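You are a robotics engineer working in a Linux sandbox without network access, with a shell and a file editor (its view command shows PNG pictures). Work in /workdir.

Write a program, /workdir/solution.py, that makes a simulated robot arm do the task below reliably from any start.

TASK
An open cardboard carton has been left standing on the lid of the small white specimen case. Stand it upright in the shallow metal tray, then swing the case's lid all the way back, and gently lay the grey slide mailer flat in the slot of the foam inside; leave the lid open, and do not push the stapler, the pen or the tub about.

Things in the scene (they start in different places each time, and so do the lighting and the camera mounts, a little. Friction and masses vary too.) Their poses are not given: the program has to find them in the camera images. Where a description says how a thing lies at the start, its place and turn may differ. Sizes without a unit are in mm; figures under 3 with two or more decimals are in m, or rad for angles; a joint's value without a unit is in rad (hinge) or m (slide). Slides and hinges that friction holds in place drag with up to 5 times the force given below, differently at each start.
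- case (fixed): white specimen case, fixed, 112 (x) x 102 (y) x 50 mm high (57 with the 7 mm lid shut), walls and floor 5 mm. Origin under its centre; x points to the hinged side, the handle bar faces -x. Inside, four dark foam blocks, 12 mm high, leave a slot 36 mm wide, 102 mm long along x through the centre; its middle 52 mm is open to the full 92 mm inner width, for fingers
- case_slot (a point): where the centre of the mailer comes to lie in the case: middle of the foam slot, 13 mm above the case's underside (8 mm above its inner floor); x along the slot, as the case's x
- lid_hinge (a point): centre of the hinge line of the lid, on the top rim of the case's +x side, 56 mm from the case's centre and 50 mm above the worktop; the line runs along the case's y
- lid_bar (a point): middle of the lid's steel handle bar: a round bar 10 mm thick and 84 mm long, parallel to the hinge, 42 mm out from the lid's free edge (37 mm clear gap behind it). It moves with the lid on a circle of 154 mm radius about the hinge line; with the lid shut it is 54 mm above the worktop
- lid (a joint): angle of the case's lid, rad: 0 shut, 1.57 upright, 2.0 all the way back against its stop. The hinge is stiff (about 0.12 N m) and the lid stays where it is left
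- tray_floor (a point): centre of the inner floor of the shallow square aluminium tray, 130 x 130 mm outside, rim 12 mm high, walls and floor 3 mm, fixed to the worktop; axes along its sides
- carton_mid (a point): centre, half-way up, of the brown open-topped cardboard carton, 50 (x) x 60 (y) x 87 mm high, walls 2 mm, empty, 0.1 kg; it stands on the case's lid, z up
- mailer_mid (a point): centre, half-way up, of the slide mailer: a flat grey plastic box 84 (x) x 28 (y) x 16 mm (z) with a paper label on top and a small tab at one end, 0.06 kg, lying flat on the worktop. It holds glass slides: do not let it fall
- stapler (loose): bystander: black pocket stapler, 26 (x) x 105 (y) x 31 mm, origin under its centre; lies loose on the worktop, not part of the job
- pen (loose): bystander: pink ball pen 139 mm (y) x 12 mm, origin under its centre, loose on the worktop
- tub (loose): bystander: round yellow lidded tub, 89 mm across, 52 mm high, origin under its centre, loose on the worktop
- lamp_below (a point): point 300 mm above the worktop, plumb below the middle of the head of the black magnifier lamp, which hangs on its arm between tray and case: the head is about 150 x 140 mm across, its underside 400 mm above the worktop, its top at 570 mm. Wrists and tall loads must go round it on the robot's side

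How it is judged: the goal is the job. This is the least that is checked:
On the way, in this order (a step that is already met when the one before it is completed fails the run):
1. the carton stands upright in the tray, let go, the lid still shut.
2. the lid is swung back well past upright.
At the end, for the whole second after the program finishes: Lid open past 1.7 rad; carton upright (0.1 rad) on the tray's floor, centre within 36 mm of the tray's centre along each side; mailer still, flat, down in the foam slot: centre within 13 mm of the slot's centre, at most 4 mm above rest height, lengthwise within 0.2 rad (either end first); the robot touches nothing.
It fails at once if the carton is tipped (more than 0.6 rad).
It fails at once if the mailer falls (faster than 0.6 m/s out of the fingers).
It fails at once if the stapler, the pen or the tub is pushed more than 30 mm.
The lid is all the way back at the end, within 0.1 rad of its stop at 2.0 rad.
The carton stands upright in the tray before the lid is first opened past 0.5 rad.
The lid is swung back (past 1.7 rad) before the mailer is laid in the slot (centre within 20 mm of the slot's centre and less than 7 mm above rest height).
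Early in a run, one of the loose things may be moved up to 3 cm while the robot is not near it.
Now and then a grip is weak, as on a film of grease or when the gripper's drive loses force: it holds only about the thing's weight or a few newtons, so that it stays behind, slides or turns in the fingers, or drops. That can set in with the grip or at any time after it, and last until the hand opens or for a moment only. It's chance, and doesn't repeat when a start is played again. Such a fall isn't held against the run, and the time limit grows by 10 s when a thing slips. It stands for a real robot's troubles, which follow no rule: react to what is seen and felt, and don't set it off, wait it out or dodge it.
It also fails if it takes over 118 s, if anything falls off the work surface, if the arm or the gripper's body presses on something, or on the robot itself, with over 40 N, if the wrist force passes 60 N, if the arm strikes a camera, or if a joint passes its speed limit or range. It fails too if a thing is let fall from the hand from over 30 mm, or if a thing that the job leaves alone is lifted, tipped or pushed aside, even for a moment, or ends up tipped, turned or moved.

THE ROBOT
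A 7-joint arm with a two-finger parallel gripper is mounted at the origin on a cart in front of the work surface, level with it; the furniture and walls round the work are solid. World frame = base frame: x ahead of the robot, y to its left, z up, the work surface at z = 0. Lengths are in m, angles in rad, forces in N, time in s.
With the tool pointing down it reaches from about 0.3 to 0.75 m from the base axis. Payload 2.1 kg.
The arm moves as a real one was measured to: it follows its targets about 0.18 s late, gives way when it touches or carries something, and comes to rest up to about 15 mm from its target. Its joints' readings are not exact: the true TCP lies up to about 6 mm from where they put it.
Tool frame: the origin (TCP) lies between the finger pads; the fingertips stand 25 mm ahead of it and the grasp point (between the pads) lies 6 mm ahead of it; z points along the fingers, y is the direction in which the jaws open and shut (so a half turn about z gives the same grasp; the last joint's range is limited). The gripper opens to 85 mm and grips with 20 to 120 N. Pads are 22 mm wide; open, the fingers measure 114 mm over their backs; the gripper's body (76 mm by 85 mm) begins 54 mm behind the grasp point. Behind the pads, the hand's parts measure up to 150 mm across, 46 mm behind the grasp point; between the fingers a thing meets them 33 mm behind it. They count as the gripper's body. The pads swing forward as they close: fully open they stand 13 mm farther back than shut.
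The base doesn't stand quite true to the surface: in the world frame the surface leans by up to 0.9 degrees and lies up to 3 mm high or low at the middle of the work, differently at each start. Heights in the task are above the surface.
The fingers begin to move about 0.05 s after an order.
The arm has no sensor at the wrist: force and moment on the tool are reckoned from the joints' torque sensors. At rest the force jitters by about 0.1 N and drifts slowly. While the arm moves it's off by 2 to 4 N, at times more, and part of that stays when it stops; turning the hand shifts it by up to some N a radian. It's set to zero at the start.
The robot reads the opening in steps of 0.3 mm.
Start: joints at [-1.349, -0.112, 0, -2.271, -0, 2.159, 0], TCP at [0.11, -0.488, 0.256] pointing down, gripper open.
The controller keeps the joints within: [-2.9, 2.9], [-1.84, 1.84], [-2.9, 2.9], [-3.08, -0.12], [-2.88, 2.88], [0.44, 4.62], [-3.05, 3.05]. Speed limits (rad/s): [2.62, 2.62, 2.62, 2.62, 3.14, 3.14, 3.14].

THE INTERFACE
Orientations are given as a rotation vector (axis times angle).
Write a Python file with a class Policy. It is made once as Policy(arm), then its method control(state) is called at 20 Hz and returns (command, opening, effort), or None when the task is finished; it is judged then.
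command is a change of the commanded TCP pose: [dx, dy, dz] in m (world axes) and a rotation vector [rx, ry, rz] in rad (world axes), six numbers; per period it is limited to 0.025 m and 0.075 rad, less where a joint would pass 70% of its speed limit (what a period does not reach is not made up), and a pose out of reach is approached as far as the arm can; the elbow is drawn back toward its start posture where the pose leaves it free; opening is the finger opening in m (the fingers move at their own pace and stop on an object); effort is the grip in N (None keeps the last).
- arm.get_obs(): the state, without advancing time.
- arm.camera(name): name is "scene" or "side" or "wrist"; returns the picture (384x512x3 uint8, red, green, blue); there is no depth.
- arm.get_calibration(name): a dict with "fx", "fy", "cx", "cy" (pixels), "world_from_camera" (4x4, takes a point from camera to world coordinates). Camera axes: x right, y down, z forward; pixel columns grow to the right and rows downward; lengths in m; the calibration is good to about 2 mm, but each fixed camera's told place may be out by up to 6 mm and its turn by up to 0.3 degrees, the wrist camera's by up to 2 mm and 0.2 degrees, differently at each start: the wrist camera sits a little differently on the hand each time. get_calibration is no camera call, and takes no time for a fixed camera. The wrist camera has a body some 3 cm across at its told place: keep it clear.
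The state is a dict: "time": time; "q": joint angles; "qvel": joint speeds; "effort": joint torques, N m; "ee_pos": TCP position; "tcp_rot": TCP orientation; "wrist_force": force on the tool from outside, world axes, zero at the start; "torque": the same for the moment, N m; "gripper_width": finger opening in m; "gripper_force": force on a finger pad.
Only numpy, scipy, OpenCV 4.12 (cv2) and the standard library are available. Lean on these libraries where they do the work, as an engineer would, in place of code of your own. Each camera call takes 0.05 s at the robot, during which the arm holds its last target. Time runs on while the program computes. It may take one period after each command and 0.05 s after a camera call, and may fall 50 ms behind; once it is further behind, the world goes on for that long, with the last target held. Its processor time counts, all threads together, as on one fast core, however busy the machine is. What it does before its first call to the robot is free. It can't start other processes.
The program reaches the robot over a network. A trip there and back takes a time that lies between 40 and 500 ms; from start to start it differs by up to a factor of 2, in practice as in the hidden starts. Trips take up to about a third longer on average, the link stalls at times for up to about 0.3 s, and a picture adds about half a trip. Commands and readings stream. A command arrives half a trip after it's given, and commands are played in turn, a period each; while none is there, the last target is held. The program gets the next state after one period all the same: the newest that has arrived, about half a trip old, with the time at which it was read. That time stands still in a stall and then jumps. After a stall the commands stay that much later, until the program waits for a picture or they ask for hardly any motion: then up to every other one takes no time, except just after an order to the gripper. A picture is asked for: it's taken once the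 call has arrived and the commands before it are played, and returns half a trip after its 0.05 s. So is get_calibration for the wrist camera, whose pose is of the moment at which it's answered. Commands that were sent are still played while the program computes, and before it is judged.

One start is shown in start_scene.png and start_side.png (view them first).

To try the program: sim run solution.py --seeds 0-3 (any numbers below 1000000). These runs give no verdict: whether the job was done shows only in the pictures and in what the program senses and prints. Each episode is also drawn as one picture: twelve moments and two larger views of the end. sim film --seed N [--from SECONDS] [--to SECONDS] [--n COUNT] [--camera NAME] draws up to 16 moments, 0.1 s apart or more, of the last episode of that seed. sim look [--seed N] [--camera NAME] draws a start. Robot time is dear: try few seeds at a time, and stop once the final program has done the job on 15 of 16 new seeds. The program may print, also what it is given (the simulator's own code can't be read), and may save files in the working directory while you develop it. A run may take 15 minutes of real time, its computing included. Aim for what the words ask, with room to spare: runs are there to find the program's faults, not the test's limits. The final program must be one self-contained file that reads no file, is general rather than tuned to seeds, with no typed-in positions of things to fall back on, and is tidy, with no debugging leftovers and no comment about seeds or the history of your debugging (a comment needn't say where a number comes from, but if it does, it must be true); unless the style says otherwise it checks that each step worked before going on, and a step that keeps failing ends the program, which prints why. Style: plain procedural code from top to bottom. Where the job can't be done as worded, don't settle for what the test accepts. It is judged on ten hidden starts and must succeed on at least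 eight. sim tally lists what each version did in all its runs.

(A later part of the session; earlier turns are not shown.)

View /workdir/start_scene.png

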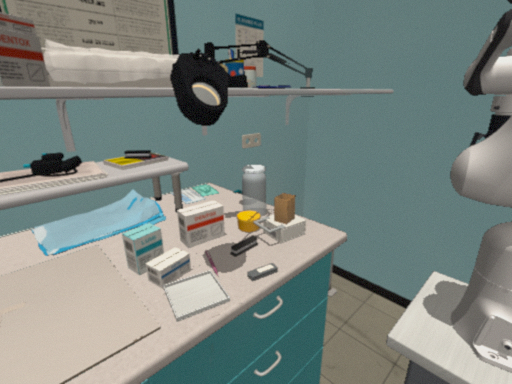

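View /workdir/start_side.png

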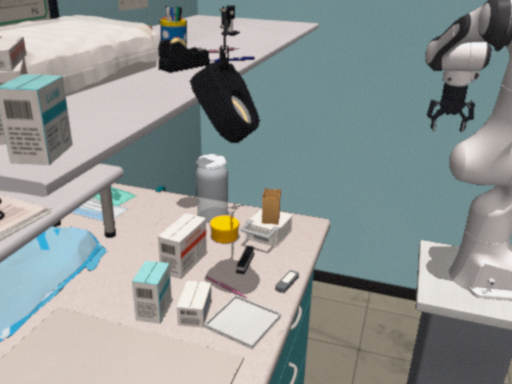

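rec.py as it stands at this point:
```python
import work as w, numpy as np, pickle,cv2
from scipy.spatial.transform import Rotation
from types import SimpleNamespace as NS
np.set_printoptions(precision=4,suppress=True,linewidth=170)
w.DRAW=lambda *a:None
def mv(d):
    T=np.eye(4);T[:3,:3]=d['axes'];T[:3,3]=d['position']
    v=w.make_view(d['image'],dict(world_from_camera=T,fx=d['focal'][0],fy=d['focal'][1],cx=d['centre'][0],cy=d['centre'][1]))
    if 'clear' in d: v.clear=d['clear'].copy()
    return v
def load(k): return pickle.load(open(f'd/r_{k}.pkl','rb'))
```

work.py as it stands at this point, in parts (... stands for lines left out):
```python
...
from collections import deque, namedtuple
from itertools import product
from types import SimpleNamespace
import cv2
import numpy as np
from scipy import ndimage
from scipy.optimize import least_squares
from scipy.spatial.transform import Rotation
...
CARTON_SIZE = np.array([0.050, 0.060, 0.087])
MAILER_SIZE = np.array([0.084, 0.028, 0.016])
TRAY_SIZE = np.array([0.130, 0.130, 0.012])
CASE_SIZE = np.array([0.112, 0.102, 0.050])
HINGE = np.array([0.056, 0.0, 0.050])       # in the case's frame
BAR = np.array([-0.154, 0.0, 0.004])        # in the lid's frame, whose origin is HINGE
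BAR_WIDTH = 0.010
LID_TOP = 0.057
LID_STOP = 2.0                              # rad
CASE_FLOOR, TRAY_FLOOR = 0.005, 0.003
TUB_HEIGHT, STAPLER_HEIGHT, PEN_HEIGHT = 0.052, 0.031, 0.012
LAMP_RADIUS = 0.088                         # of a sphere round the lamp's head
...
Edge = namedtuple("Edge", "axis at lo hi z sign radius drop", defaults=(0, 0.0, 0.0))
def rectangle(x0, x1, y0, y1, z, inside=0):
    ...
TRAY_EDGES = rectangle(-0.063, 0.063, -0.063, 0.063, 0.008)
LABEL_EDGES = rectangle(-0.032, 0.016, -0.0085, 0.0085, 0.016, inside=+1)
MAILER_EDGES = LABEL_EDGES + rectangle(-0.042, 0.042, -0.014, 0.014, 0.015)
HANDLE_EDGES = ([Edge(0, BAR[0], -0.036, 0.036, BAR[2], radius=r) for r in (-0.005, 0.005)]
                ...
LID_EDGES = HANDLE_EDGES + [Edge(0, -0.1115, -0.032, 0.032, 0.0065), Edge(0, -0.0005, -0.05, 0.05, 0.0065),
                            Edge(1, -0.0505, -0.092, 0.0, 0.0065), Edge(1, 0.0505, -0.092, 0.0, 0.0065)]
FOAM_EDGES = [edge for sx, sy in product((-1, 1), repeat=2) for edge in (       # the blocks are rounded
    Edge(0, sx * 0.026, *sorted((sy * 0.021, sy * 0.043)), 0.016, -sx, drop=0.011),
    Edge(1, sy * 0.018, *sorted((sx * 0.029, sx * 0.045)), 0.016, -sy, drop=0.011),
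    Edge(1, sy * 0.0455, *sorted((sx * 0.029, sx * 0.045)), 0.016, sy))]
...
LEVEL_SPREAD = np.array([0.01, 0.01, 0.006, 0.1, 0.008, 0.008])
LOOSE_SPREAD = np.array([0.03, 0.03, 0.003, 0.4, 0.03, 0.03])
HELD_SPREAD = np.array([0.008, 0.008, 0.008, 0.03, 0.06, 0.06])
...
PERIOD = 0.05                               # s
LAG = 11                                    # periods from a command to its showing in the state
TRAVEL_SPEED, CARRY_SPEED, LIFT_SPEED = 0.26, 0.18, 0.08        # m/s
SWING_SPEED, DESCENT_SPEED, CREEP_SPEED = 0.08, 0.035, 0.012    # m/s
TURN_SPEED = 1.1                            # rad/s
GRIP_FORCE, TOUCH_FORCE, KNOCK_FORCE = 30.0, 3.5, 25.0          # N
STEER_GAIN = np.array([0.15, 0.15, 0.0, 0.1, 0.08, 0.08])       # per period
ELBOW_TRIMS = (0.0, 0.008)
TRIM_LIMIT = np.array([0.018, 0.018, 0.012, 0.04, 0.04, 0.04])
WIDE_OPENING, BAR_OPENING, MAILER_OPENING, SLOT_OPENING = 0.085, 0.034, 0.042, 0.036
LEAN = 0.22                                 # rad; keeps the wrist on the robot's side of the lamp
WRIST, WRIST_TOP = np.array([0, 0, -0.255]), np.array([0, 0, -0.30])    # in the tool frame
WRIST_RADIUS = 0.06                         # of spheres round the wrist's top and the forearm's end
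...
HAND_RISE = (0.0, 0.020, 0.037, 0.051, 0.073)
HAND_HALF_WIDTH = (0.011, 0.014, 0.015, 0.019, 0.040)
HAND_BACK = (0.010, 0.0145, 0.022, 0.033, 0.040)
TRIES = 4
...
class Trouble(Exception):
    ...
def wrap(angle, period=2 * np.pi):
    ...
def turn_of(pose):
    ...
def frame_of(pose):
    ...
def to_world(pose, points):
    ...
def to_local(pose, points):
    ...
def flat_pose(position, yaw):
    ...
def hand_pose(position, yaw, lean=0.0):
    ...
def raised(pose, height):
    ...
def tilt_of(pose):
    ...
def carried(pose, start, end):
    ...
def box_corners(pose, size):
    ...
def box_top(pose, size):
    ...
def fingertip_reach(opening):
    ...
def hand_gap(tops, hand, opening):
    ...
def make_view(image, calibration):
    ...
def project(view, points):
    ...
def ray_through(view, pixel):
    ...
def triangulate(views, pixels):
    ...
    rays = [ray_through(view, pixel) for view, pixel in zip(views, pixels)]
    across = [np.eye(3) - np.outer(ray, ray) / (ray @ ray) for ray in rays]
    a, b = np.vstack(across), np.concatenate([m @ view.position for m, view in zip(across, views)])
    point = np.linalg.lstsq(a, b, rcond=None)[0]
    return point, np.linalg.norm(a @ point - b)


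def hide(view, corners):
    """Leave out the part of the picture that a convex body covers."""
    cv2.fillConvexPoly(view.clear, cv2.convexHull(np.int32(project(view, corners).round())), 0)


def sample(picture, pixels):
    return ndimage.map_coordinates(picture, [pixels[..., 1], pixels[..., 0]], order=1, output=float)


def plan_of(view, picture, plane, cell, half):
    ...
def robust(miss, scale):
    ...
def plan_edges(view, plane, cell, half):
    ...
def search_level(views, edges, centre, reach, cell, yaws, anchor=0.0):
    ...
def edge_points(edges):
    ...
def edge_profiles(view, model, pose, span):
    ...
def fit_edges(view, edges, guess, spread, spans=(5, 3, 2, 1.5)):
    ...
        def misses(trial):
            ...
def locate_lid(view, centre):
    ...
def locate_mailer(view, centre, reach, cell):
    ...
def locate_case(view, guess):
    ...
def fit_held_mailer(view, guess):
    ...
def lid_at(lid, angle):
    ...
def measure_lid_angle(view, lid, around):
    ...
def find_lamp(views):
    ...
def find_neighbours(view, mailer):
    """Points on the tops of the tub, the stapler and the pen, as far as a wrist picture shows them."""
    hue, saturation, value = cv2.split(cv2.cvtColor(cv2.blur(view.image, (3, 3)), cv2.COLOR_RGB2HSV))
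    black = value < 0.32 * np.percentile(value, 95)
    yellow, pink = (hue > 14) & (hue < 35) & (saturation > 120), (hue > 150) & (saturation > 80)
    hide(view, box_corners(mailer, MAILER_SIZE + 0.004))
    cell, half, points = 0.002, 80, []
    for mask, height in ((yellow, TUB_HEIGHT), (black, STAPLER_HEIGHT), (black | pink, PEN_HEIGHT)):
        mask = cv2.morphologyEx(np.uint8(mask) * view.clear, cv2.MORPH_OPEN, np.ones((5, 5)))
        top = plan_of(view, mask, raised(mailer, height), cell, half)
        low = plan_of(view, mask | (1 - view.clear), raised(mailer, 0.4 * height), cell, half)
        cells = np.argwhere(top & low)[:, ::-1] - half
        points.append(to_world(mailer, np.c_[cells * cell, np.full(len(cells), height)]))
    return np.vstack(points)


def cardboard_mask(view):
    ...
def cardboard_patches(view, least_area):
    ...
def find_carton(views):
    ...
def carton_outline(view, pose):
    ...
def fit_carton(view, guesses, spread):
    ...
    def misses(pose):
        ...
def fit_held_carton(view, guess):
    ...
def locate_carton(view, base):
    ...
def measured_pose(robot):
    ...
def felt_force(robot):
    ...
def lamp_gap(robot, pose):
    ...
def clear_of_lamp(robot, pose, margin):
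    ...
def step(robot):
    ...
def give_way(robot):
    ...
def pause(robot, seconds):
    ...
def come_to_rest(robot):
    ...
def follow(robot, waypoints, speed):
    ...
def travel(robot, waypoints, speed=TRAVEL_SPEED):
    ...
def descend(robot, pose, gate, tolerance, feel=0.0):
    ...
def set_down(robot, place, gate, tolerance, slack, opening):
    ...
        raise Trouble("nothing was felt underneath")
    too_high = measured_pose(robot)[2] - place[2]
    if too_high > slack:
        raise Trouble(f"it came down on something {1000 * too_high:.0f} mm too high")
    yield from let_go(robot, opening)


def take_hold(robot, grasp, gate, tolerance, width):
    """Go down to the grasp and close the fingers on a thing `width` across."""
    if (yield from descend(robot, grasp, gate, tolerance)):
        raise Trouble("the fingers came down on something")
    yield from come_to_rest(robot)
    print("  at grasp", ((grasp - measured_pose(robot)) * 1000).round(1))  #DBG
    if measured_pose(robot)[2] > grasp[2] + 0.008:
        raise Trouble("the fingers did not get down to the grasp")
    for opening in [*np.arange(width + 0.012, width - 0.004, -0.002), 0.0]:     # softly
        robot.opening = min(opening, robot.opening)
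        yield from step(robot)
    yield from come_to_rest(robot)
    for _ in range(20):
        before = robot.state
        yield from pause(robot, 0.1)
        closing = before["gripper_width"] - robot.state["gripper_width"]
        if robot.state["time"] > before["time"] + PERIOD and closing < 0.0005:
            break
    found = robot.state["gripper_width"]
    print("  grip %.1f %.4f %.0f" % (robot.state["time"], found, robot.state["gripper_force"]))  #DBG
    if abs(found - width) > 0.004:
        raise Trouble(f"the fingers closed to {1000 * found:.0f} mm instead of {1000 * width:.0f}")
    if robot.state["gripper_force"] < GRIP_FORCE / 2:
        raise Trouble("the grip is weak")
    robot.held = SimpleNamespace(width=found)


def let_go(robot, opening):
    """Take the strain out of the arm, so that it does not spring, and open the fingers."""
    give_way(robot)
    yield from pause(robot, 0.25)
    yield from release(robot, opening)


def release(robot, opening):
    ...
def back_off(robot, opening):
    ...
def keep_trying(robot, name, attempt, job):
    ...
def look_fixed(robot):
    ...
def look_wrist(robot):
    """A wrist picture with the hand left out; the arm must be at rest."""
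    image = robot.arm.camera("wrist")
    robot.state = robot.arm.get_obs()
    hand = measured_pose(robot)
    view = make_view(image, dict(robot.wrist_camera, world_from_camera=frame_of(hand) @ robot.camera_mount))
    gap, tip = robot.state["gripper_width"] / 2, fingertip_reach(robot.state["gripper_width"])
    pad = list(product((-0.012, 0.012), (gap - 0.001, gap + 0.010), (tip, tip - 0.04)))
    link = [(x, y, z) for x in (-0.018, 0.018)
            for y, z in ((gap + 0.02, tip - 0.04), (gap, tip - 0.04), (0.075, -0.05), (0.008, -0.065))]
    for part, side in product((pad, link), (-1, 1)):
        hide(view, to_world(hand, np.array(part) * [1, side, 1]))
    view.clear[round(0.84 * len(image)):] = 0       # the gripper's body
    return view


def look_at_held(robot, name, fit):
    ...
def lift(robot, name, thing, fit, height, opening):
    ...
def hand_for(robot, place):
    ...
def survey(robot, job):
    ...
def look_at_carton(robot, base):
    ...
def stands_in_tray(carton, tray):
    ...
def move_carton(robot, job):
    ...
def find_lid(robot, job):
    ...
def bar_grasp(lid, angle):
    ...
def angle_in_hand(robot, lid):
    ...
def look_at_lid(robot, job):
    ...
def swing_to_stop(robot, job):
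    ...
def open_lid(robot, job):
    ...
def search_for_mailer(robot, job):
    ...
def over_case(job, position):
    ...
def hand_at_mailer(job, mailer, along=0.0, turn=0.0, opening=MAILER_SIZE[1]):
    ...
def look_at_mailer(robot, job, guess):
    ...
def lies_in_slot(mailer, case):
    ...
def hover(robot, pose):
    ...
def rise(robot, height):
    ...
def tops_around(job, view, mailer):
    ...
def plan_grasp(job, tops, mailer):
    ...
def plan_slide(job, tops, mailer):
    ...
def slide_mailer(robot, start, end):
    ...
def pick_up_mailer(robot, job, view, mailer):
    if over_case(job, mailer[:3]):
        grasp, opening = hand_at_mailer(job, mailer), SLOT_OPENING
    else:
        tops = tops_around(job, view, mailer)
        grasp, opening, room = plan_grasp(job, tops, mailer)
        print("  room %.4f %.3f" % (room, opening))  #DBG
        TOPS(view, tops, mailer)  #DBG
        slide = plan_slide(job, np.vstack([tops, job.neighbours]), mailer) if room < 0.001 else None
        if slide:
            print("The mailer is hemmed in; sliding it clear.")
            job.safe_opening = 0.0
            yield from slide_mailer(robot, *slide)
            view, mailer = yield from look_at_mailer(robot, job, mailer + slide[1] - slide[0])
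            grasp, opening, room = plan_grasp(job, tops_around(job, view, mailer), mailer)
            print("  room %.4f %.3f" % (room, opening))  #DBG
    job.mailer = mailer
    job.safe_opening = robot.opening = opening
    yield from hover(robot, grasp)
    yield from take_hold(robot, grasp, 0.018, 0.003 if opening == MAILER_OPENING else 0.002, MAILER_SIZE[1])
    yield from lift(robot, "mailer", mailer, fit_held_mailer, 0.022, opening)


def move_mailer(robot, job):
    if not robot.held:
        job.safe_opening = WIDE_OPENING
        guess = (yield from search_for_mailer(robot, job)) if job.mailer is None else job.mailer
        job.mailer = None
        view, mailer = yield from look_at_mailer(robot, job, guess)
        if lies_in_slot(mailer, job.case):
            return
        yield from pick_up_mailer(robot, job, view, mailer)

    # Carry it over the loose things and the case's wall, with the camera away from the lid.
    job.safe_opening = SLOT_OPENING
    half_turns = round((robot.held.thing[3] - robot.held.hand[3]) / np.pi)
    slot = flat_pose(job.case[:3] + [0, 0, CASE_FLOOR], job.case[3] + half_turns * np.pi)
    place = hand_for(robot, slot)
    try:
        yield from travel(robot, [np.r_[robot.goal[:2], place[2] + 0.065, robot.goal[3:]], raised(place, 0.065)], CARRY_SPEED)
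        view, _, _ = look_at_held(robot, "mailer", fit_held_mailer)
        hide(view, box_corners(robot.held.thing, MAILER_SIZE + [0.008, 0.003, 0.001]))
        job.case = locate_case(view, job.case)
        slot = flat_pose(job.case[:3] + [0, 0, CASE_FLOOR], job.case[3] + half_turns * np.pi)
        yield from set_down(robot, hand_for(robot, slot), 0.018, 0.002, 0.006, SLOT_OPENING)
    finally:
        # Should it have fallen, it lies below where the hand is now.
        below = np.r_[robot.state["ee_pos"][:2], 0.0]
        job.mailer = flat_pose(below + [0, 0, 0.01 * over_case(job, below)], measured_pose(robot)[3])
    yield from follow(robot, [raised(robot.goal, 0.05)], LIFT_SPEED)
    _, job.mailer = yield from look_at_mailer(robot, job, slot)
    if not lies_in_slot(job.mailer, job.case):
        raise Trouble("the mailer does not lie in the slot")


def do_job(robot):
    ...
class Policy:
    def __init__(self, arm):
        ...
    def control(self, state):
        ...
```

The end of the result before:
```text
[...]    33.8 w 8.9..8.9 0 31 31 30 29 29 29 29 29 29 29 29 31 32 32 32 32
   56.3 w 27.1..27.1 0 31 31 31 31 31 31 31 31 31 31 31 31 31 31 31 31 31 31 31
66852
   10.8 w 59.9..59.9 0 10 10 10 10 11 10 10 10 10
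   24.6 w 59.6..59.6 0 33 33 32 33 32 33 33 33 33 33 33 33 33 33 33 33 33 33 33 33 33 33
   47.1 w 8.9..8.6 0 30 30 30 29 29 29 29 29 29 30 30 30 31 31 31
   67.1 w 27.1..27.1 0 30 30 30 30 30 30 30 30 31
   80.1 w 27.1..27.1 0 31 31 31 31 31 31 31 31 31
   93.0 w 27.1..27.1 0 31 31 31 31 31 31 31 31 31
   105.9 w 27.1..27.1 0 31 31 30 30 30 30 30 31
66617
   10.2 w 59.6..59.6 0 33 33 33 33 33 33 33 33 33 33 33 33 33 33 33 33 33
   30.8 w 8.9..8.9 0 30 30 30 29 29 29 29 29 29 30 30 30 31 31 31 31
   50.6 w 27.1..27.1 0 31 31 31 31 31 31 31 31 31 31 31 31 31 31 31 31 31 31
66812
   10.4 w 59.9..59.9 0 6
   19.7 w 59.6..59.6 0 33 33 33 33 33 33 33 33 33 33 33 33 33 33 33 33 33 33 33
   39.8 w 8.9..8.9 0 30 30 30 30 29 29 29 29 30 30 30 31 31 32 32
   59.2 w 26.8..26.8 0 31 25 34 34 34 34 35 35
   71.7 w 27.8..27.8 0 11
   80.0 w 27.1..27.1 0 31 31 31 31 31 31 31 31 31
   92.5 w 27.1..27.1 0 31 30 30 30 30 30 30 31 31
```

```bash
cd /workdir && python3 - <<'E'
s=open('work.py').read()
def rep(a,b):
    global s
    assert s.count(a)==1,a
    s=s.replace(a,b)
rep("""    hide(view, box_corners(mailer, MAILER_SIZE + 0.004))
    cell, half, points = 0.002, 80, []
""","""    others = view.clear.copy()
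    hide(view, box_corners(mailer, MAILER_SIZE + 0.004), others)
    cell, half, points = 0.002, 80, []
""")
rep("np.uint8(mask) * view.clear, cv2.MORPH_OPEN","np.uint8(mask) * others, cv2.MORPH_OPEN")
rep('''def hide(view, corners):
    """Leave out the part of the picture that a convex body covers."""
    cv2.fillConvexPoly(view.clear, cv2.convexHull(np.int32(project(view, corners).round())), 0)
''','''def uncovered(view, corners):
    """Marks the pixels that a convex body does not cover."""
    return cv2.fillConvexPoly(np.ones_like(view.clear), cv2.convexHull(np.int32(project(view, corners).round())), 0)
''')
rep("""    others = view.clear.copy()
    hide(view, box_corners(mailer, MAILER_SIZE + 0.004), others)
""","""    others = view.clear & uncovered(view, box_corners(mailer, MAILER_SIZE + 0.004))
""")
rep("hide(view, to_world(hand, np.array(part) * [1, side, 1]))","view.clear &= uncovered(view, to_world(hand, np.array(part) * [1, side, 1]))")
rep("hide(view, box_corners(robot.held.thing, MAILER_SIZE + [0.008, 0.003, 0.001]))","view.clear &= uncovered(view, box_corners(robot.held.thing, MAILER_SIZE + [0.008, 0.003, 0.001]))")
rep("""        slide = plan_slide(job, np.vstack([tops, job.neighbours]), mailer) if room < 0.001 else None
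""","""        unseen = job.neighbours[sample(view.clear, project(view, job.neighbours)) < 0.5]
        slide = plan_slide(job, np.vstack([tops, unseen]), mailer) if room < 0.001 else None
""")
a=s.index("def take_hold"); b=s.index("def let_go")
s=s[:a]+'''def close_fingers(robot, width):
    """Close softly on a thing `width` across and wait until the fingers stand still."""
    for opening in [*np.arange(width + 0.012, width - 0.004, -0.002), 0.0]:
        robot.opening = min(opening, robot.opening)
        yield from step(robot)
    yield from come_to_rest(robot)
    for _ in range(20):
        before = robot.state
        yield from pause(robot, 0.1)
        closing = before["gripper_width"] - robot.state["gripper_width"]
        if robot.state["time"] > before["time"] + PERIOD and closing < 0.0005:
            break


def take_hold(robot, grasp, gate, tolerance, width):
    """Go down to the grasp and grip a thing `width` across, afresh if the grip feels weak."""
    if (yield from descend(robot, grasp, gate, tolerance)):
        raise Trouble("the fingers came down on something")
    yield from come_to_rest(robot)
    print("  at grasp", ((grasp - measured_pose(robot)) * 1000).round(1))  #DBG
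    if measured_pose(robot)[2] > grasp[2] + 0.008:
        raise Trouble("the fingers did not get down to the grasp")
    opening = robot.opening
    for _ in range(TRIES):
        yield from close_fingers(robot, width)
        found, force = robot.state["gripper_width"], robot.state["gripper_force"]
        print("  grip %.1f %.4f %.0f" % (robot.state["time"], found, force))  #DBG
        if abs(found - width) > 0.004:
            raise Trouble(f"the fingers closed to {1000 * found:.0f} mm instead of {1000 * width:.0f}")
        if force > 0.7 * GRIP_FORCE:
            robot.held = SimpleNamespace(width=found)
            return
        print(f"The grip is weak ({force:.0f} N); gripping again.")
        yield from release(robot, opening)
    raise Trouble("the grip stays weak")


'''+s[b:]
open('work.py','w').write(s)
E
cat work.py devtail.py > dev.py; sim run dev.py --seeds 8,12,14,15
```

```text
seed 8: ran (76.04 s, 1.11 s of it while the program computed)
  peaks (forces smoothed over 0.04 s; joint_speed as a share of its limit): {'wrist_N': 14.56, 'joint_speed': 0.35}
  printed:
      survey [0.6217 0.2716 0.4979] [0.498  0.0679 0.057 ] [0.5095 0.3747 0.     1.35   0.     0.    ] 0.91
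      carton [ 0.5126  0.0549  0.0587  0.3529  0.002  -0.0035] 0.99
      descend 10.2 [ -6.   -1.  -19.5  -0.8  -5.   -0.1] [  3.4   0.7   0.   13.9 -10.    6.4] waited 0.00
      at grasp [-5.1 -1.2 -2.1 -0.9 -3.3 -3.9]
      grip 11.8 0.0596 32
      held [-0.0009 -0.0005  0.0004  0.005  -0.0047  0.0017] 1.00 1
      held [ 0.0005 -0.0002 -0.0006 -0.0061 -0.0053 -0.0019] 1.00 1
      touch 20.5 [-2.3 -1.8 -1.1  8.3  3.4 -1.8] [ 3.3  5.   0.   0.2 -3.6 11.2] waited 0.00
      carton [ 0.5143  0.3774  0.0034 -0.0166 -0.0045  0.0039] 1.00
      lid [ 0.5086 -0.008   0.0518  4.6679  0.0073  0.0035] 0.90 0.90
      descend 29.8 [  0.1  -1.8 -21.5  -2.2  -8.4  -1.1] [ 8.2  0.6  0.  -7.7 -9.4 -2.3] waited 0.00
      at grasp [ 0.1 -1.1 -1.2  0.2 -5.3 -1.3]
      grip 31.4 0.0089 30
      swing 37.6 2.172 1.998
      lid angle 2.018 0.74, expected 2.00
      mailer [ 0.6338  0.0419  0.001   1.4784 -0.0002 -0.0002] 0.91 1.00
      mailer [ 0.6296  0.0408  0.0022  1.4762  0.0002 -0.0002] 0.91 1.00
      in slot? [ 0.0019  0.1187  0.0004 -0.0501  0.    ]
      room -0.0168 0.036
      slide (array([ 0.6234, -0.0249,  0.0302, -0.0946, -0.    ,  3.1416]), array([ 0.6312,  0.0577,  0.0302, -0.0946, -0.    ,  3.1416])) 0.009996954376681591
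    The mailer is hemmed in; sliding it clear.
      descend 51.1 [ -0.2   1.  -21.4  -3.9  -1.9   8.3] [-1.4 -0.7  0.  19.4 -6.   4.1] waited 0.00
      mailer [ 0.6272  0.1093  0.0014  1.5232 -0.      0.0002] 0.90 1.00
      room 0.0120 0.042
      descend 61.9 [ -0.    0.  -20.7   2.2   0.6   2.9] [-0.2 -2.5  0.  27.8 -0.8  8. ] waited 0.00
      at grasp [ 0.9  0.4 -2.4 -1.5  1.   1.8]
      grip 63.5 0.0271 31
      held [ 0.      0.0013  0.001   0.0067 -0.0042 -0.0014] 1.00 1
      held [ 0.      0.0001  0.0002 -0.0002 -0.0009 -0.0008] 0.98 1
      case [ 0.0004 -0.0012  0.0015 -0.0018 -0.0027 -0.0007] 0.90
      touch 71.3 [ 1.   0.2  0.3 -0.4  0.1 -2.8] [ 2.4 -2.6  0.  28.1 -2.3  9.1] waited 0.00
      mailer [0.5123 0.0455 0.0081 1.5216 0.0002 0.    ] 0.92 0.98
      in slot? [ 0.0012  0.0008  0.0048 -0.0029  0.    ]
    Done after 74 s.
    id 67010 min lamp gap 0.026
seed 12: ran (66.98 s, 1.02 s of it while the program computed)
  peaks (forces smoothed over 0.04 s; joint_speed as a share of its limit): {'wrist_N': 12.85, 'joint_speed': 0.38}
  printed:
      survey [0.6251 0.2661 0.4921] [ 0.5901 -0.0623  0.057 ] [0.5009 0.3954 0.     1.44   0.     0.    ] 0.94
      carton [ 0.5901 -0.0517  0.0592  0.1479 -0.0229 -0.0155] 1.00
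      descend 9.7 [ -3.4  -0.1 -22.    0.7  -4.6  -1. ] [ -0.2   0.    0.   13.5 -11.2   6.1] waited 0.00
      at grasp [-1.  -0.3 -2.2 -0.4 -2.  -2.7]
      grip 11.4 0.0596 33
      held [-0.0004 -0.0003  0.0003  0.0118 -0.005   0.0008] 1.00 1
      held [ 0.0001 -0.     -0.0001  0.0022 -0.0008  0.0003] 1.00 1
      touch 21.4 [-2.4 -2.1  1.4  3.7  3.5 -0.9] [  2.2   5.3   0.  -19.6  -5.2  14.4] waited 0.00
      carton [ 0.5056  0.3978  0.001  -0.0082 -0.0268 -0.0026] 1.00
      lid [ 0.593  -0.1029  0.0549  4.5887  0.      0.0151] 0.84 0.93
      descend 32.2 [ -0.7   0.1 -20.4  -1.2  -7.6   0.1] [ 8.8 -1.4  0.  -8.6 -9.6 -4.1] waited 0.00
      at grasp [-0.6  0.7 -1.4 -0.1 -3.7  3.1]
      grip 33.8 0.0089 30
      swing 39.6 2.141 1.981
      lid angle 2.011 0.69, expected 1.98
      mailer [ 0.5135  0.1003  0.004   0.747   0.     -0.0002] 0.89 1.00
      mailer [ 0.5143  0.1025  0.0031  0.7455 -0.0006  0.    ] 0.91 1.00
      in slot? [-0.1381 -0.1034 -0.0018 -0.7016  0.    ]
      room 0.0236 0.042
      descend 52.2 [ -0.7  -0.1 -24.9  -2.2   3.5   0.7] [ -1.1   1.8   0.  -22.8   8.9  -0.4] waited 0.00
      at grasp [ 0.7 -0.2 -1.7  0.6  0.6  2.1]
      grip 53.9 0.0271 30
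      held [ 0.0006 -0.0002  0.0008 -0.0022 -0.0179 -0.0021] 1.00 1
      held [-0.0001  0.0002  0.0002  0.0021  0.0031 -0.0009] 1.00 1
      case [ 0.0028  0.0015  0.0016 -0.0041 -0.0009  0.0014] 0.95
      touch 62.2 [-1.6  0.5  0.2 -0.5 -2.6 -2.7] [  5.9  -5.1   0.   28.  -12.9   9.3] waited 0.00
      mailer [ 0.606  -0.0474  0.0114  1.4417  0.0002  0.    ] 0.93 1.00
      in slot? [ 0.0012  0.0035  0.005  -0.0013  0.    ]
    Done after 65 s.
    id 66852 min lamp gap 0.026
seed 14: ran (64.45 s, 1.03 s of it while the program computed)
  peaks (forces smoothed over 0.04 s; joint_speed as a share of its limit): {'wrist_N': 10.48, 'joint_speed': 0.37}
  printed:
      survey [0.6266 0.2706 0.4909] [ 0.6003 -0.0349  0.057 ] [0.5343 0.3758 0.     0.18   0.     0.    ] 0.90
      carton [ 0.6008 -0.0302  0.0585  0.0963 -0.0262 -0.0101] 0.99
      descend 9.4 [ -3.   -0.2 -21.1   1.1  -4.6   0.1] [-0.3  0.1  0.  13.3 -9.9  6.9] waited 0.00
      at grasp [-1.  -0.3 -2.5 -0.1 -2.3 -1.8]
      grip 11.1 0.0596 33
      held [-0.0004  0.0008 -0.0012  0.0019 -0.0042  0.0041] 1.00 1
      held [-0.0001 -0.0005  0.0002 -0.0026  0.0021 -0.0063] 1.00 1
      touch 20.0 [-2.2 -1.6  2.   5.7  4.1 -0.5] [  3.1   5.3   0.  -17.1  -6.4  13.6] waited 0.00
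      carton [ 0.5392  0.3776  0.001  -0.0056 -0.0228  0.    ] 1.00
      lid [ 0.5937 -0.0771  0.0524  4.7454 -0.0032  0.0157] 0.86 0.97
      descend 30.5 [ -0.3  -1.8 -23.6  -1.4  -6.8  -3.4] [-1.1 -2.9  0.  -8.8 -9.2 -5.7] waited 0.00
      at grasp [ 0.5 -1.  -1.8  0.2 -2.7 -0.5]
      grip 32.3 0.0089 30
      swing 38.1 2.141 1.991
      lid angle 2.011 0.59, expected 1.99
      mailer [ 0.5042  0.2     0.0021  1.6983 -0.     -0.    ] 0.89 0.98
      mailer [ 0.5038  0.2028  0.0021  1.7014 -0.     -0.0002] 0.94 1.00
      in slot? [-0.2267 -0.0807 -0.0003  0.0976  0.    ]
      room 0.0576 0.042
      descend 50.0 [ -0.2   0.2 -18.4  -3.4   2.    2.7] [  6.7   5.2   0.  -21.    5.5   4.6] waited 0.00
      at grasp [ 0.1 -0.  -2.2 -1.   0.2  2.8]
      grip 51.5 0.0271 31
      held [ 0.001   0.0006 -0.0005 -0.0026 -0.0026 -0.0005] 1.00 1
      held [-0.      0.0001  0.0001  0.0008 -0.0023 -0.0007] 1.00 1
      case [ 0.0015 -0.0005  0.0015  0.0008 -0.0019  0.0008] 0.92
      touch 59.8 [-0.8 -0.4  0.2  1.6 -2.6 -1.6] [ 8.1 -0.2  0.  16.2 16.5 10.9] waited 0.00
      mailer [ 0.5955 -0.0219  0.0095  1.6043  0.0005 -0.0002] 0.90 1.00
      in slot? [ 0.0004  0.0021  0.0056 -0.0003  0.    ]
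    Done after 63 s.
    id 66812 min lamp gap 0.020
seed 15: stopped at 47.92 s: the arm or the gripper's body pressed on something with over 40 N (arm wrist2 on mid_shelf_c0) (47.92 s, 0.8 s of it while the program computed)
  peaks (forces smoothed over 0.04 s; joint_speed as a share of its limit): {'wrist_N': 12.08, 'joint_speed': 0.34}
  printed:
      survey [0.6202 0.2519 0.4856] [0.529  0.0202 0.057 ] [0.5298 0.4137 0.     0.27   0.     0.    ] 0.86
      carton [ 0.5402  0.0251  0.0533  0.1953 -0.0224  0.0067] 1.00
      descend 9.3 [ -3.4  -1.  -30.9   5.4  -5.4  -6. ] [ 6.2 -1.4  0.  25.9 -7.6 -4.2] waited 0.00
      at grasp [-7.1 -0.9 -2.5 -0.1 -1.4 -7.1]
      grip 11.3 0.0596 33
      held [-0.0017 -0.0008  0.0013  0.0013  0.003  -0.0015] 0.95 1
      held [ 0.     -0.0001 -0.0003 -0.001  -0.0014  0.0019] 0.95 1
      touch 20.6 [-3.2 -2.6 -2.7  5.2  3.2  0.7] [  1.9   5.1   0.  -20.2  -6.5  14.7] waited 0.00
      carton [ 0.5363  0.4172  0.0036 -0.0087 -0.021   0.0188] 0.93
      lid [ 0.5334 -0.0221  0.0476  4.5473  0.0172  0.0071] 0.82 0.90
      descend 31.3 [ -1.4  -1.  -25.4  -1.4 -10.    0.5] [  8.9   0.5   0.   -8.6 -10.7  -2.3] waited 0.00
      at grasp [-0.7 -1.4 -1.4  0.4 -4.8  0.8]
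      grip 33.1 0.0089 30
      swing 39.1 2.156 2.012
      lid angle 2.032 0.74, expected 2.01
      mailer [0.6757 0.1392 0.0037 4.5953 0.     0.0003] 0.93 1.00
seed 8 drawn, picture: /workdir/pics/film_59_8.png
seed 12 drawn, picture: /workdir/pics/film_59_12.png
seed 14 drawn, picture: /workdir/pics/film_59_14.png
seed 15 drawn, picture: /workdir/pics/film_59_15.png
4 run
```

View /workdir/pics/film_59_15.png

View /workdir/pics/film_59_8.png

```bash
cd /workdir && sim film --seed 15 --from 44 --to 48 --n 6 --camera side; ls; ls d | head -80
```

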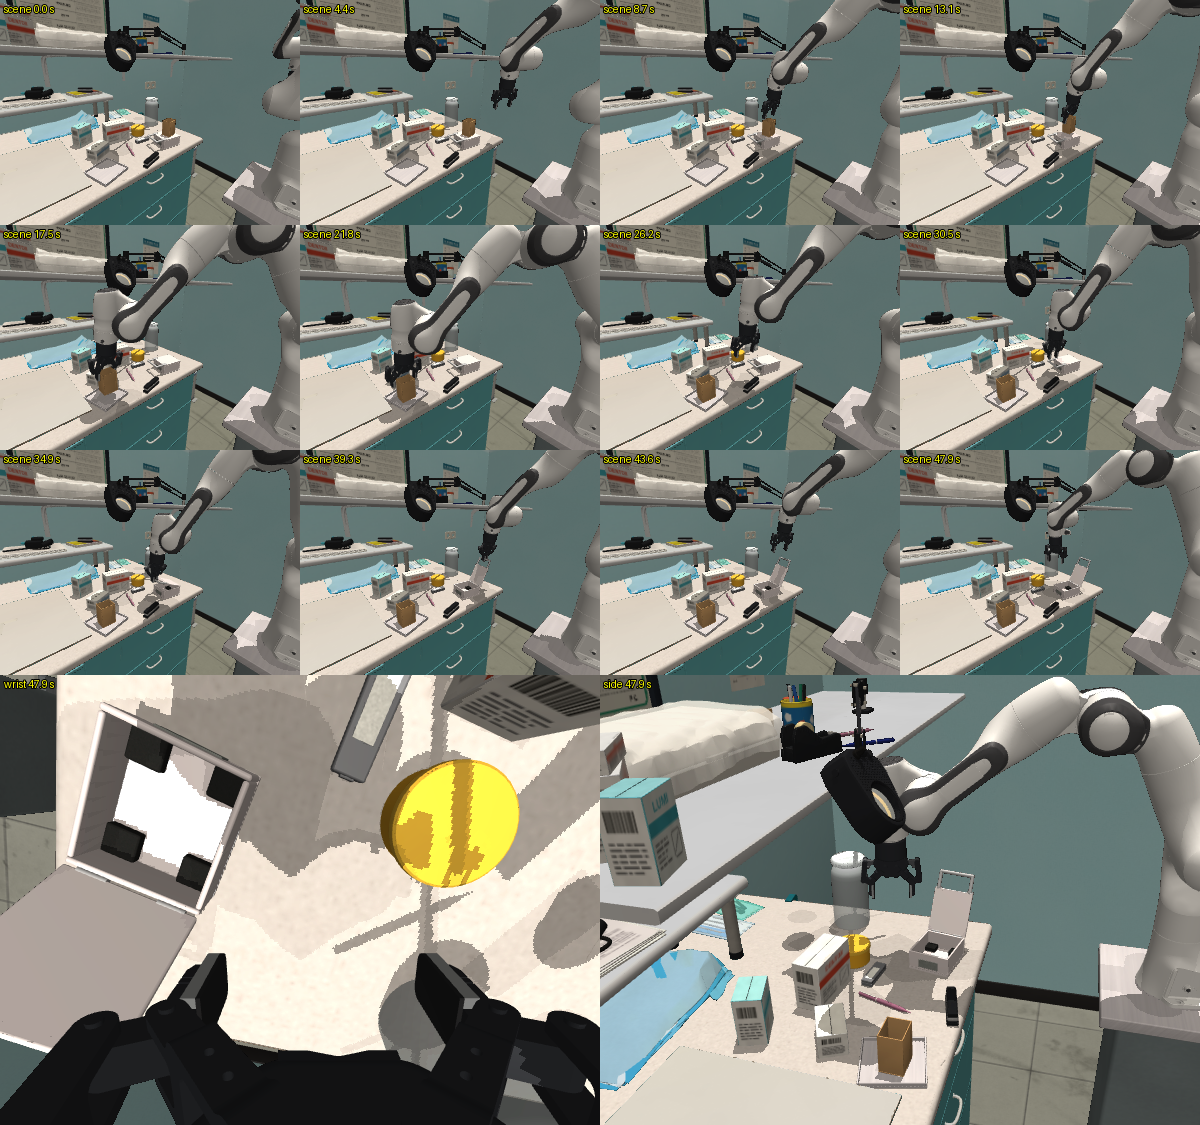

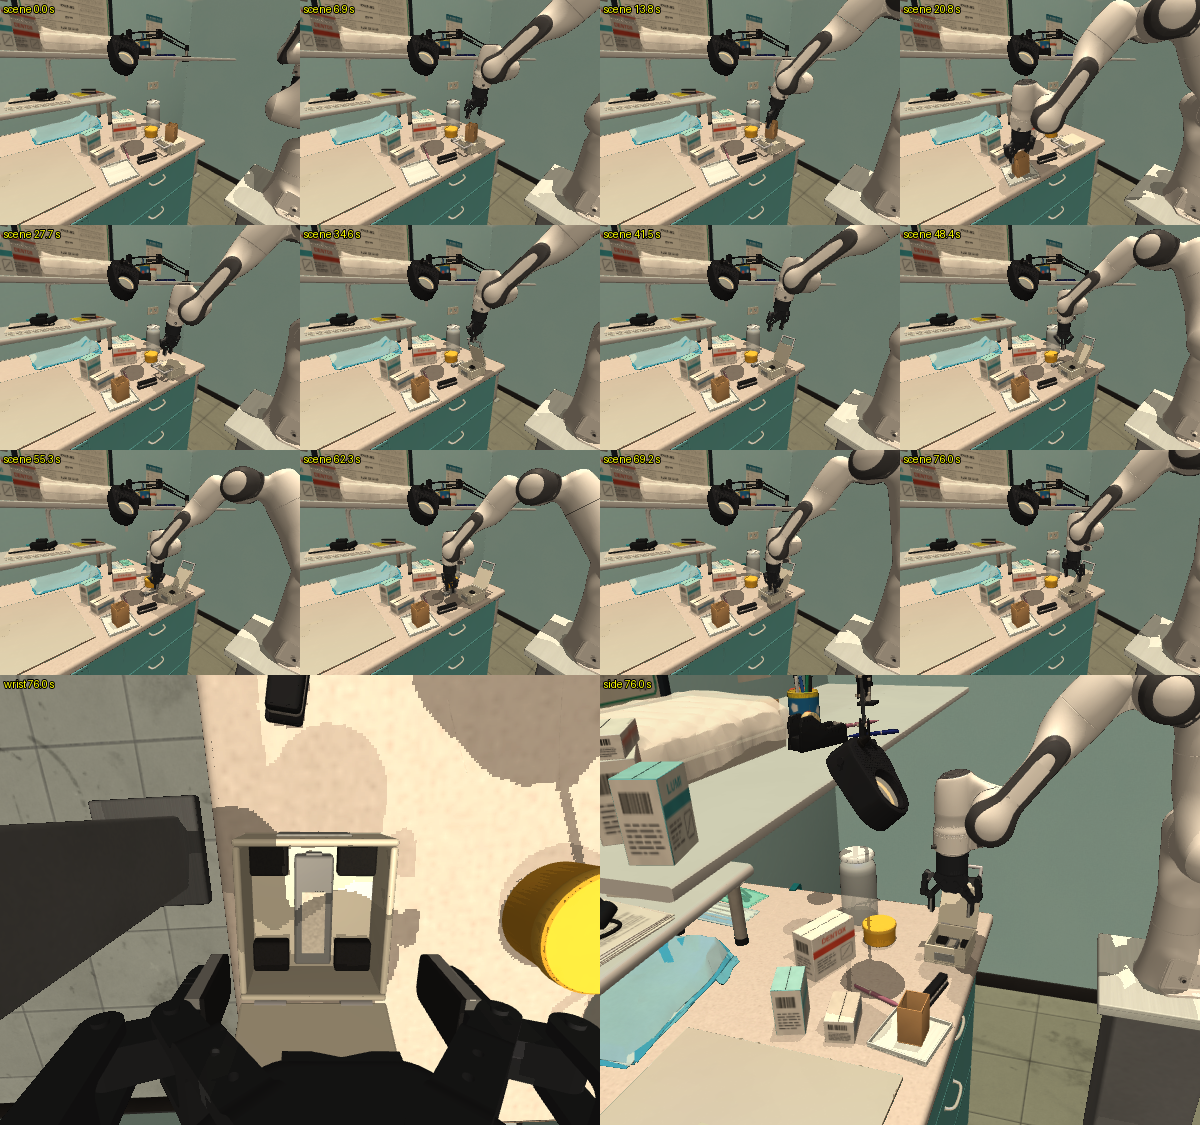

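```text
picture: /workdir/pics/part_0_15.png
a.py
b.py
d
dev.py
devtail.py
fr.py
gf.py
log.py
nb.py
ortho.py
pics
pk.py
probe0.py
probe1.py
rec.py
run.log
show.py
start_scene.png
start_side.png
t.png
t0.png
t1.png
task.py
vision.py
work.py
p0_64169.pkl
p0_64335.pkl
p0_64790.pkl
p0_64864.pkl
p0_65078.pkl
p0_65146.pkl
p0_65800.pkl
p0_66155.pkl
p0_66161.pkl
p0_66386.pkl
p0_66471.pkl
p0_66617.pkl
p0_66733.pkl
p0_66812.pkl
p0_66852.pkl
p0_66860.pkl
p0_66913.pkl
p0_66990.pkl
p0_67010.pkl
p0_67609.pkl
p0_67660.pkl
p0_67939.pkl
p0_68308.pkl
p0_68465.pkl
p1_64493.pkl
p1_64622.pkl
p1_65121.pkl
p1_65943.pkl
p1_66881.pkl
p1_67181.pkl
p1_67350.pkl
p1_67666.pkl
r_64493.pkl
r_64622.pkl
r_65121.pkl
r_65943.pkl
r_66617.pkl
r_66812.pkl
r_66852.pkl
r_66860.pkl
r_66881.pkl
r_67010.pkl
r_67181.pkl
r_67350.pkl
r_67609.pkl
r_67666.pkl
r_68465.pkl
```

```bash
cd /workdir && cat > sh.py <<'E'
from rec import *
ims=[]
for k in (67010,66852,66812):
    R=load(k); vs=[mv(d) for d in R['fixed'][0]]
    print([v.position for v in vs])
    ims.append(np.hstack([cv2.resize(v.image[:200],None,fx=2,fy=2,interpolation=cv2.INTER_CUBIC) for v in vs]))
cv2.imwrite('t.png',np.vstack(ims)[...,::-1])
E
python3 sh.py
```

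View /workdir/t.png

View /workdir/pics/part_0_15.png

```text
[array([-0.0066,  0.6701,  0.4751]), array([0.2599, 1.2597, 0.7865])]
[array([0.0175, 0.6685, 0.46  ]), array([0.2424, 1.2447, 0.779 ])]
[array([0.0083, 0.6681, 0.4442]), array([0.2548, 1.2692, 0.7649])]
```

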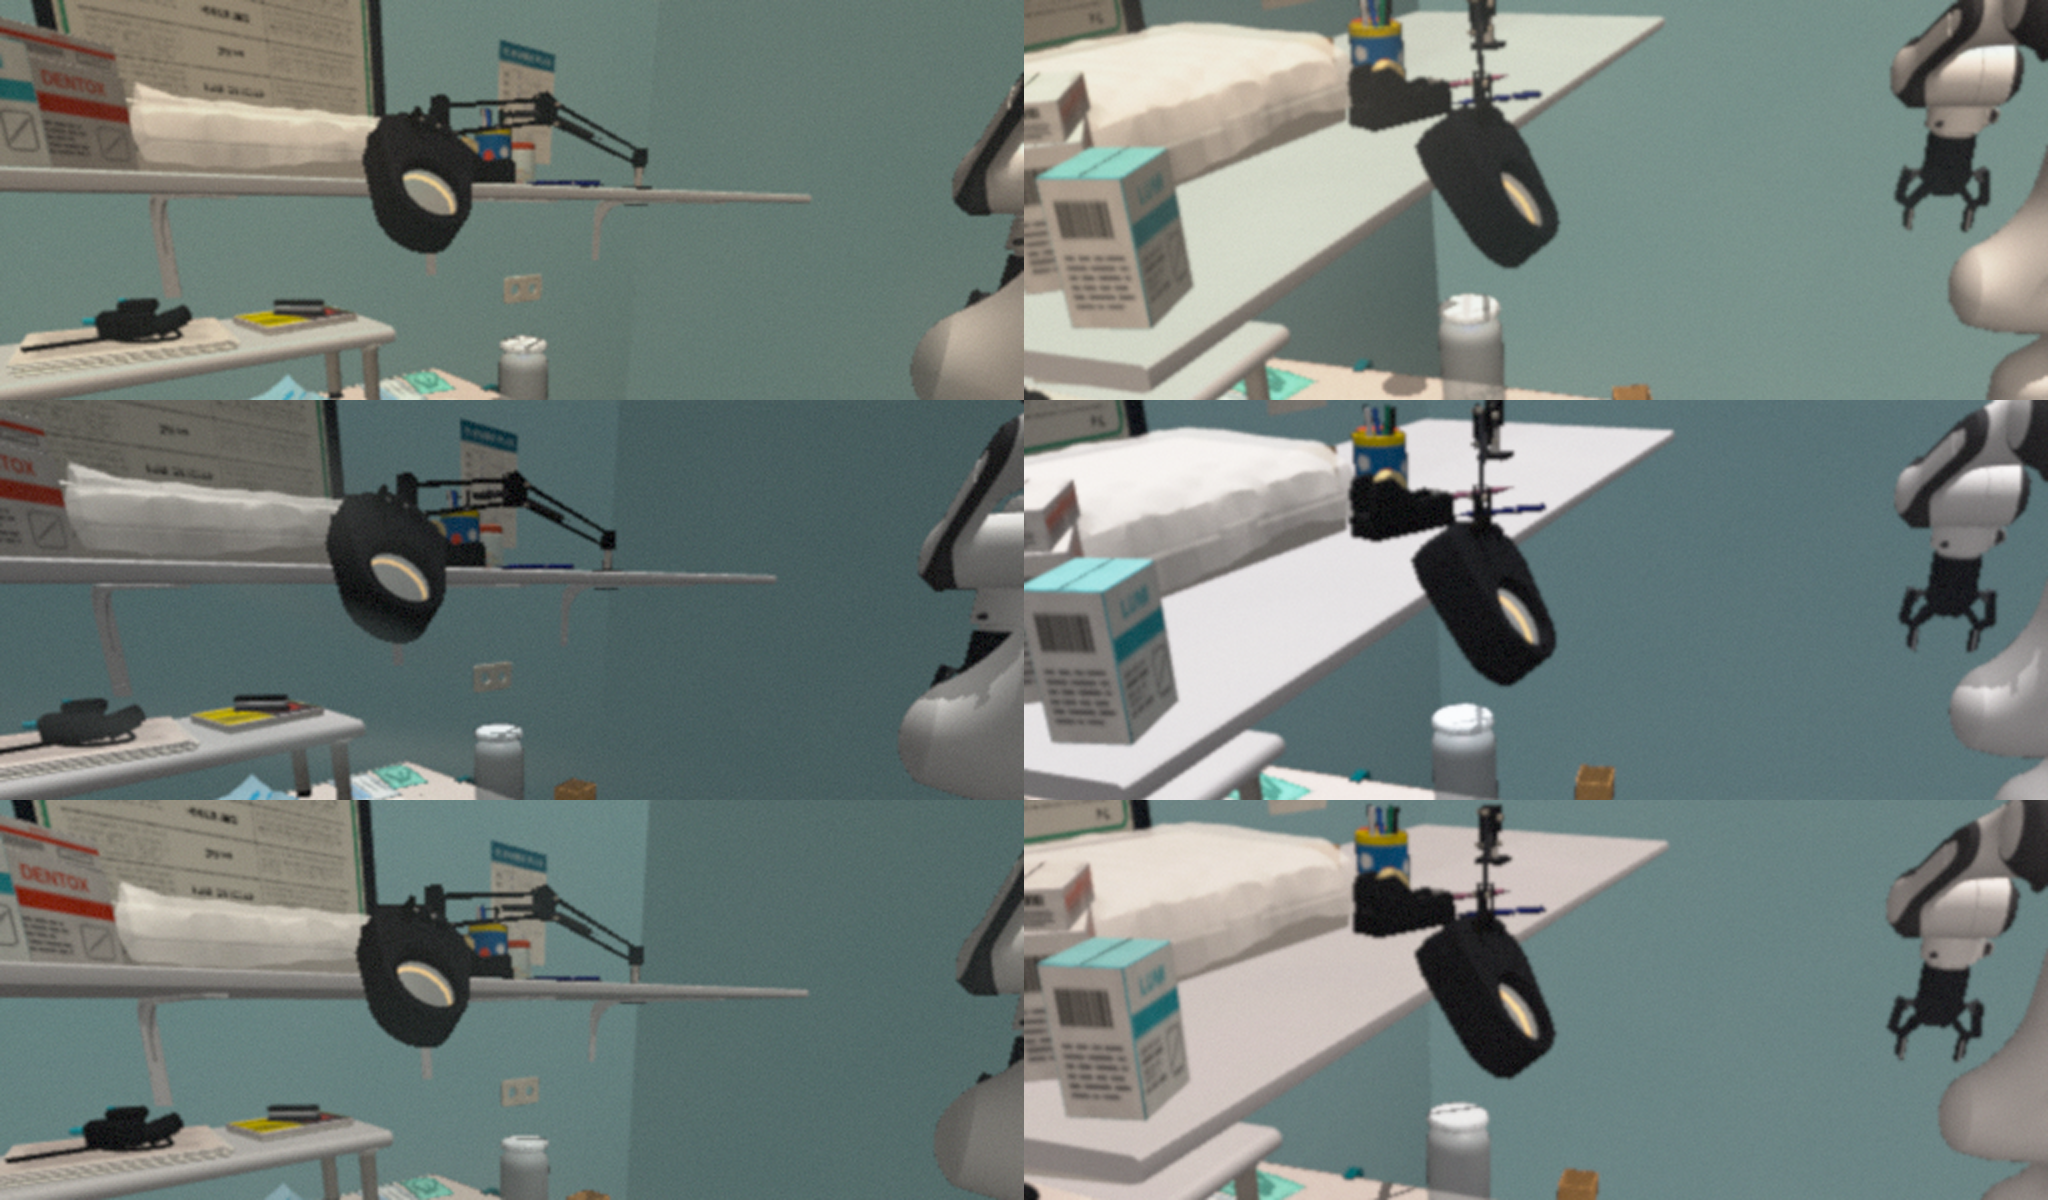

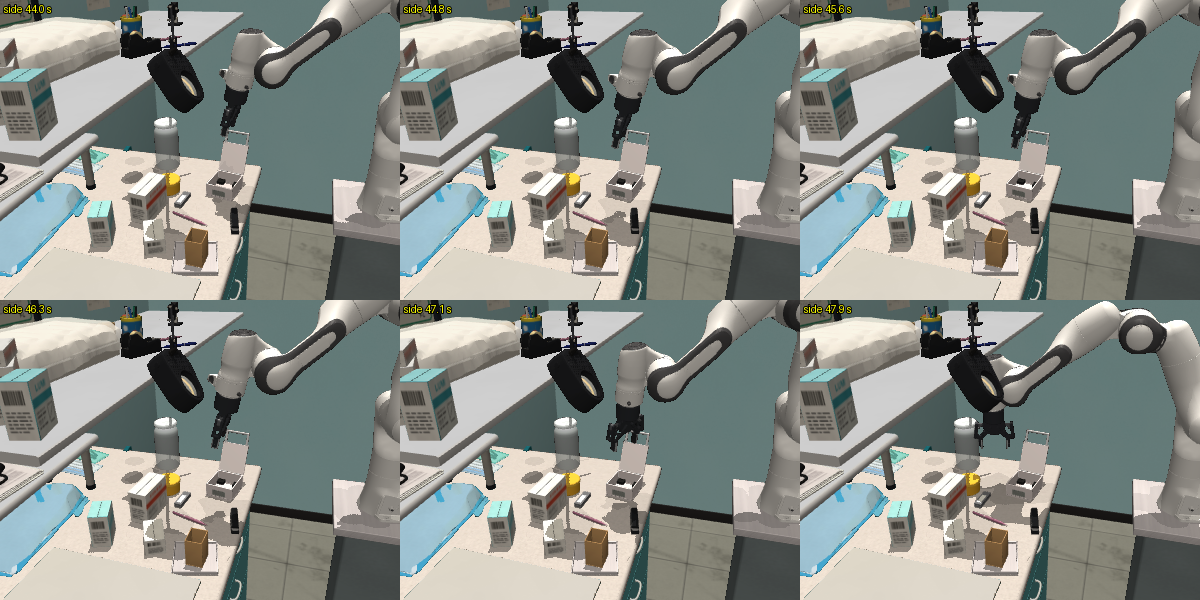

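```bash
cd /workdir && cat > sh.py <<'E'
from rec import *
for k,a,b,c,dy in ((67010,(810,199),(1664,19),(1150,368),0),(66852,(775,578),(1674,432),(1143,782),400),(66812,(807,993),(1668,844),(1142,1158),800)):
    R=load(k); vs=[mv(d) for d in R['fixed'][0]]
    p,m=w.triangulate(vs,[np.array([a[0],a[1]-dy])/2,np.array([b[0]-1024,b[1]-dy])/2])
    r=w.ray_through(vs[1],np.array([c[0]-1024,c[1]-dy])/2); q=vs[1].position+r*(p[2]-vs[1].position[2])/r[2]
    print(p,m,q,w.find_lamp(vs))
E
python3 sh.py; cat fr.py | head -40; sed -n 1,40p task.py 2>/dev/null | head -60
```

```text
[ 0.6934 -1.089   0.4919] 0.00865364329858227 [0.693  0.7496 0.4919] [0.6217 0.2716 0.4979]
[ 0.7025 -1.1264  0.4977] 0.003092092634641046 [0.6679 0.7688 0.4977] [0.6251 0.2661 0.4921]
[ 0.7056 -1.1202  0.4861] 0.001978190826739444 [0.6912 0.7579 0.4861] [0.6266 0.2706 0.4909]
import sys,pickle,numpy as np,work as w,cv2
from scipy.spatial.transform import Rotation as R
np.set_printoptions(precision=4,suppress=True,linewidth=170)
def jac(q):
    dh=[(0,.333,0),(0,0,-np.pi/2),(0,.316,np.pi/2),(.0825,0,np.pi/2),(-.0825,.384,-np.pi/2),(0,0,np.pi/2),(.088,0,np.pi/2)]
    T=np.eye(4);out=[]
    for (a,d,al),t in zip(dh,q):
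        ca,sa,ct,st=np.cos(al),np.sin(al),np.cos(t),np.sin(t)
        T=T@np.array([[ct,-st,0,a],[st*ca,ct*ca,-sa,-d*sa],[st*sa,ct*sa,ca,d*ca],[0,0,0,1]]);out.append(T)
    p=T[:3,3]+.2554*T[:3,2]
    return np.array([np.r_[np.cross(F[:3,2],p-F[:3,3]),F[:3,2]] for F in out]).T
if __name__=='__main__':
  L=pickle.load(open(f'd/r_{sys.argv[1]}.pkl','rb'))['log']
  t=np.array([l[0]['time'] for l in L]);S=np.array([l[1]+l[2] for l in L]);Q=np.array([l[0]['q'] for l in L]);V=np.array([l[0]['qvel'] for l in L])
  E=[]
  for i,l in enumerate(L):
    s=np.array([np.interp(t[i]-float(sys.argv[2]),t,S[:,k]) for k in range(6)])
    e=np.r_[l[0]['ee_pos']-s[:3],(R.from_rotvec(l[0]['tcp_rot'])*w.turn_of(s).inv()).as_rotvec()]
    E.append(np.linalg.pinv(jac(Q[i]))@e)
  E=np.array(E); im=np.full((1400,1900,3),255,'u1'); a,b=float(sys.argv[3]),float(sys.argv[4])
  for j in range(7):
    for y in (-.01,0,.01): cv2.line(im,(0,int(100+200*j-y*4000)),(1900,int(100+200*j-y*4000)),(200,200,200))
    cv2.polylines(im,[np.int32(np.c_[(t-a)/(b-a)*1900,100+200*j-np.clip(E[:,j]*4000,-99,99)])],0,(0,0,255))
    cv2.polylines(im,[np.int32(np.c_[(t-a)/(b-a)*1900,100+200*j-np.tanh(V[:,j]/.05)*80])],0,(255,0,0))
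  for x in np.arange(a,b,2): cv2.putText(im,'%d'%x,(int((x-a)/(b-a)*1900),12),0,.4,0)
  cv2.imwrite('t.png',im)


def find_carton(views):
    """Rough middle of the carton from the fixed cameras: the highest brown patch that both see."""
    points = [triangulate(views, [a.mean(axis=0), b.mean(axis=0)]) for a, b in product(*map(brown_blobs, views))]
    points = [p for p, miss in points if miss < 0.025 and 0.015 < p[2] < 0.15]
    if not points:
        raise Trouble("the carton is not to be seen")
    return max(points, key=lambda p: p[2])


def measure_lid_angle(view, lid, around):
    """The opening angle near `around` at which the handle's outline best matches the picture."""
    model = edge_points(HANDLE_EDGES)
    angles = np.arange(max(around - 0.7, -0.02), min(around + 0.7, LID_STOP + 0.1), 0.012)
    scores = []
    for angle in angles:
        strength = edge_profiles(view, model, np.r_[lid[:4], angle, 0.0], 2.5).strength.max(axis=1)
        scores.append(np.sum(strength / (strength + 0.1)) / len(model[0]))
    return angles[np.argmax(scores)], max(scores)


# ---------------------------------------------------------------- moving the arm
# The motions are generators that yield one command per period. `robot.goal` is where the TCP is
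# wanted and `robot.trim` is added to it to make up for the friction in the joints.


class Trouble(Exception):
    """A step did not work out."""


def hand_pose(position, yaw, lean=0.0):
    """Fingers down; `lean` tips the wrist towards the camera's side, about the jaws' axis."""
    return np.r_[position, yaw, -lean, np.pi]


def raised(pose, height):
    return pose + [0, 0, height, 0, 0, 0]
```

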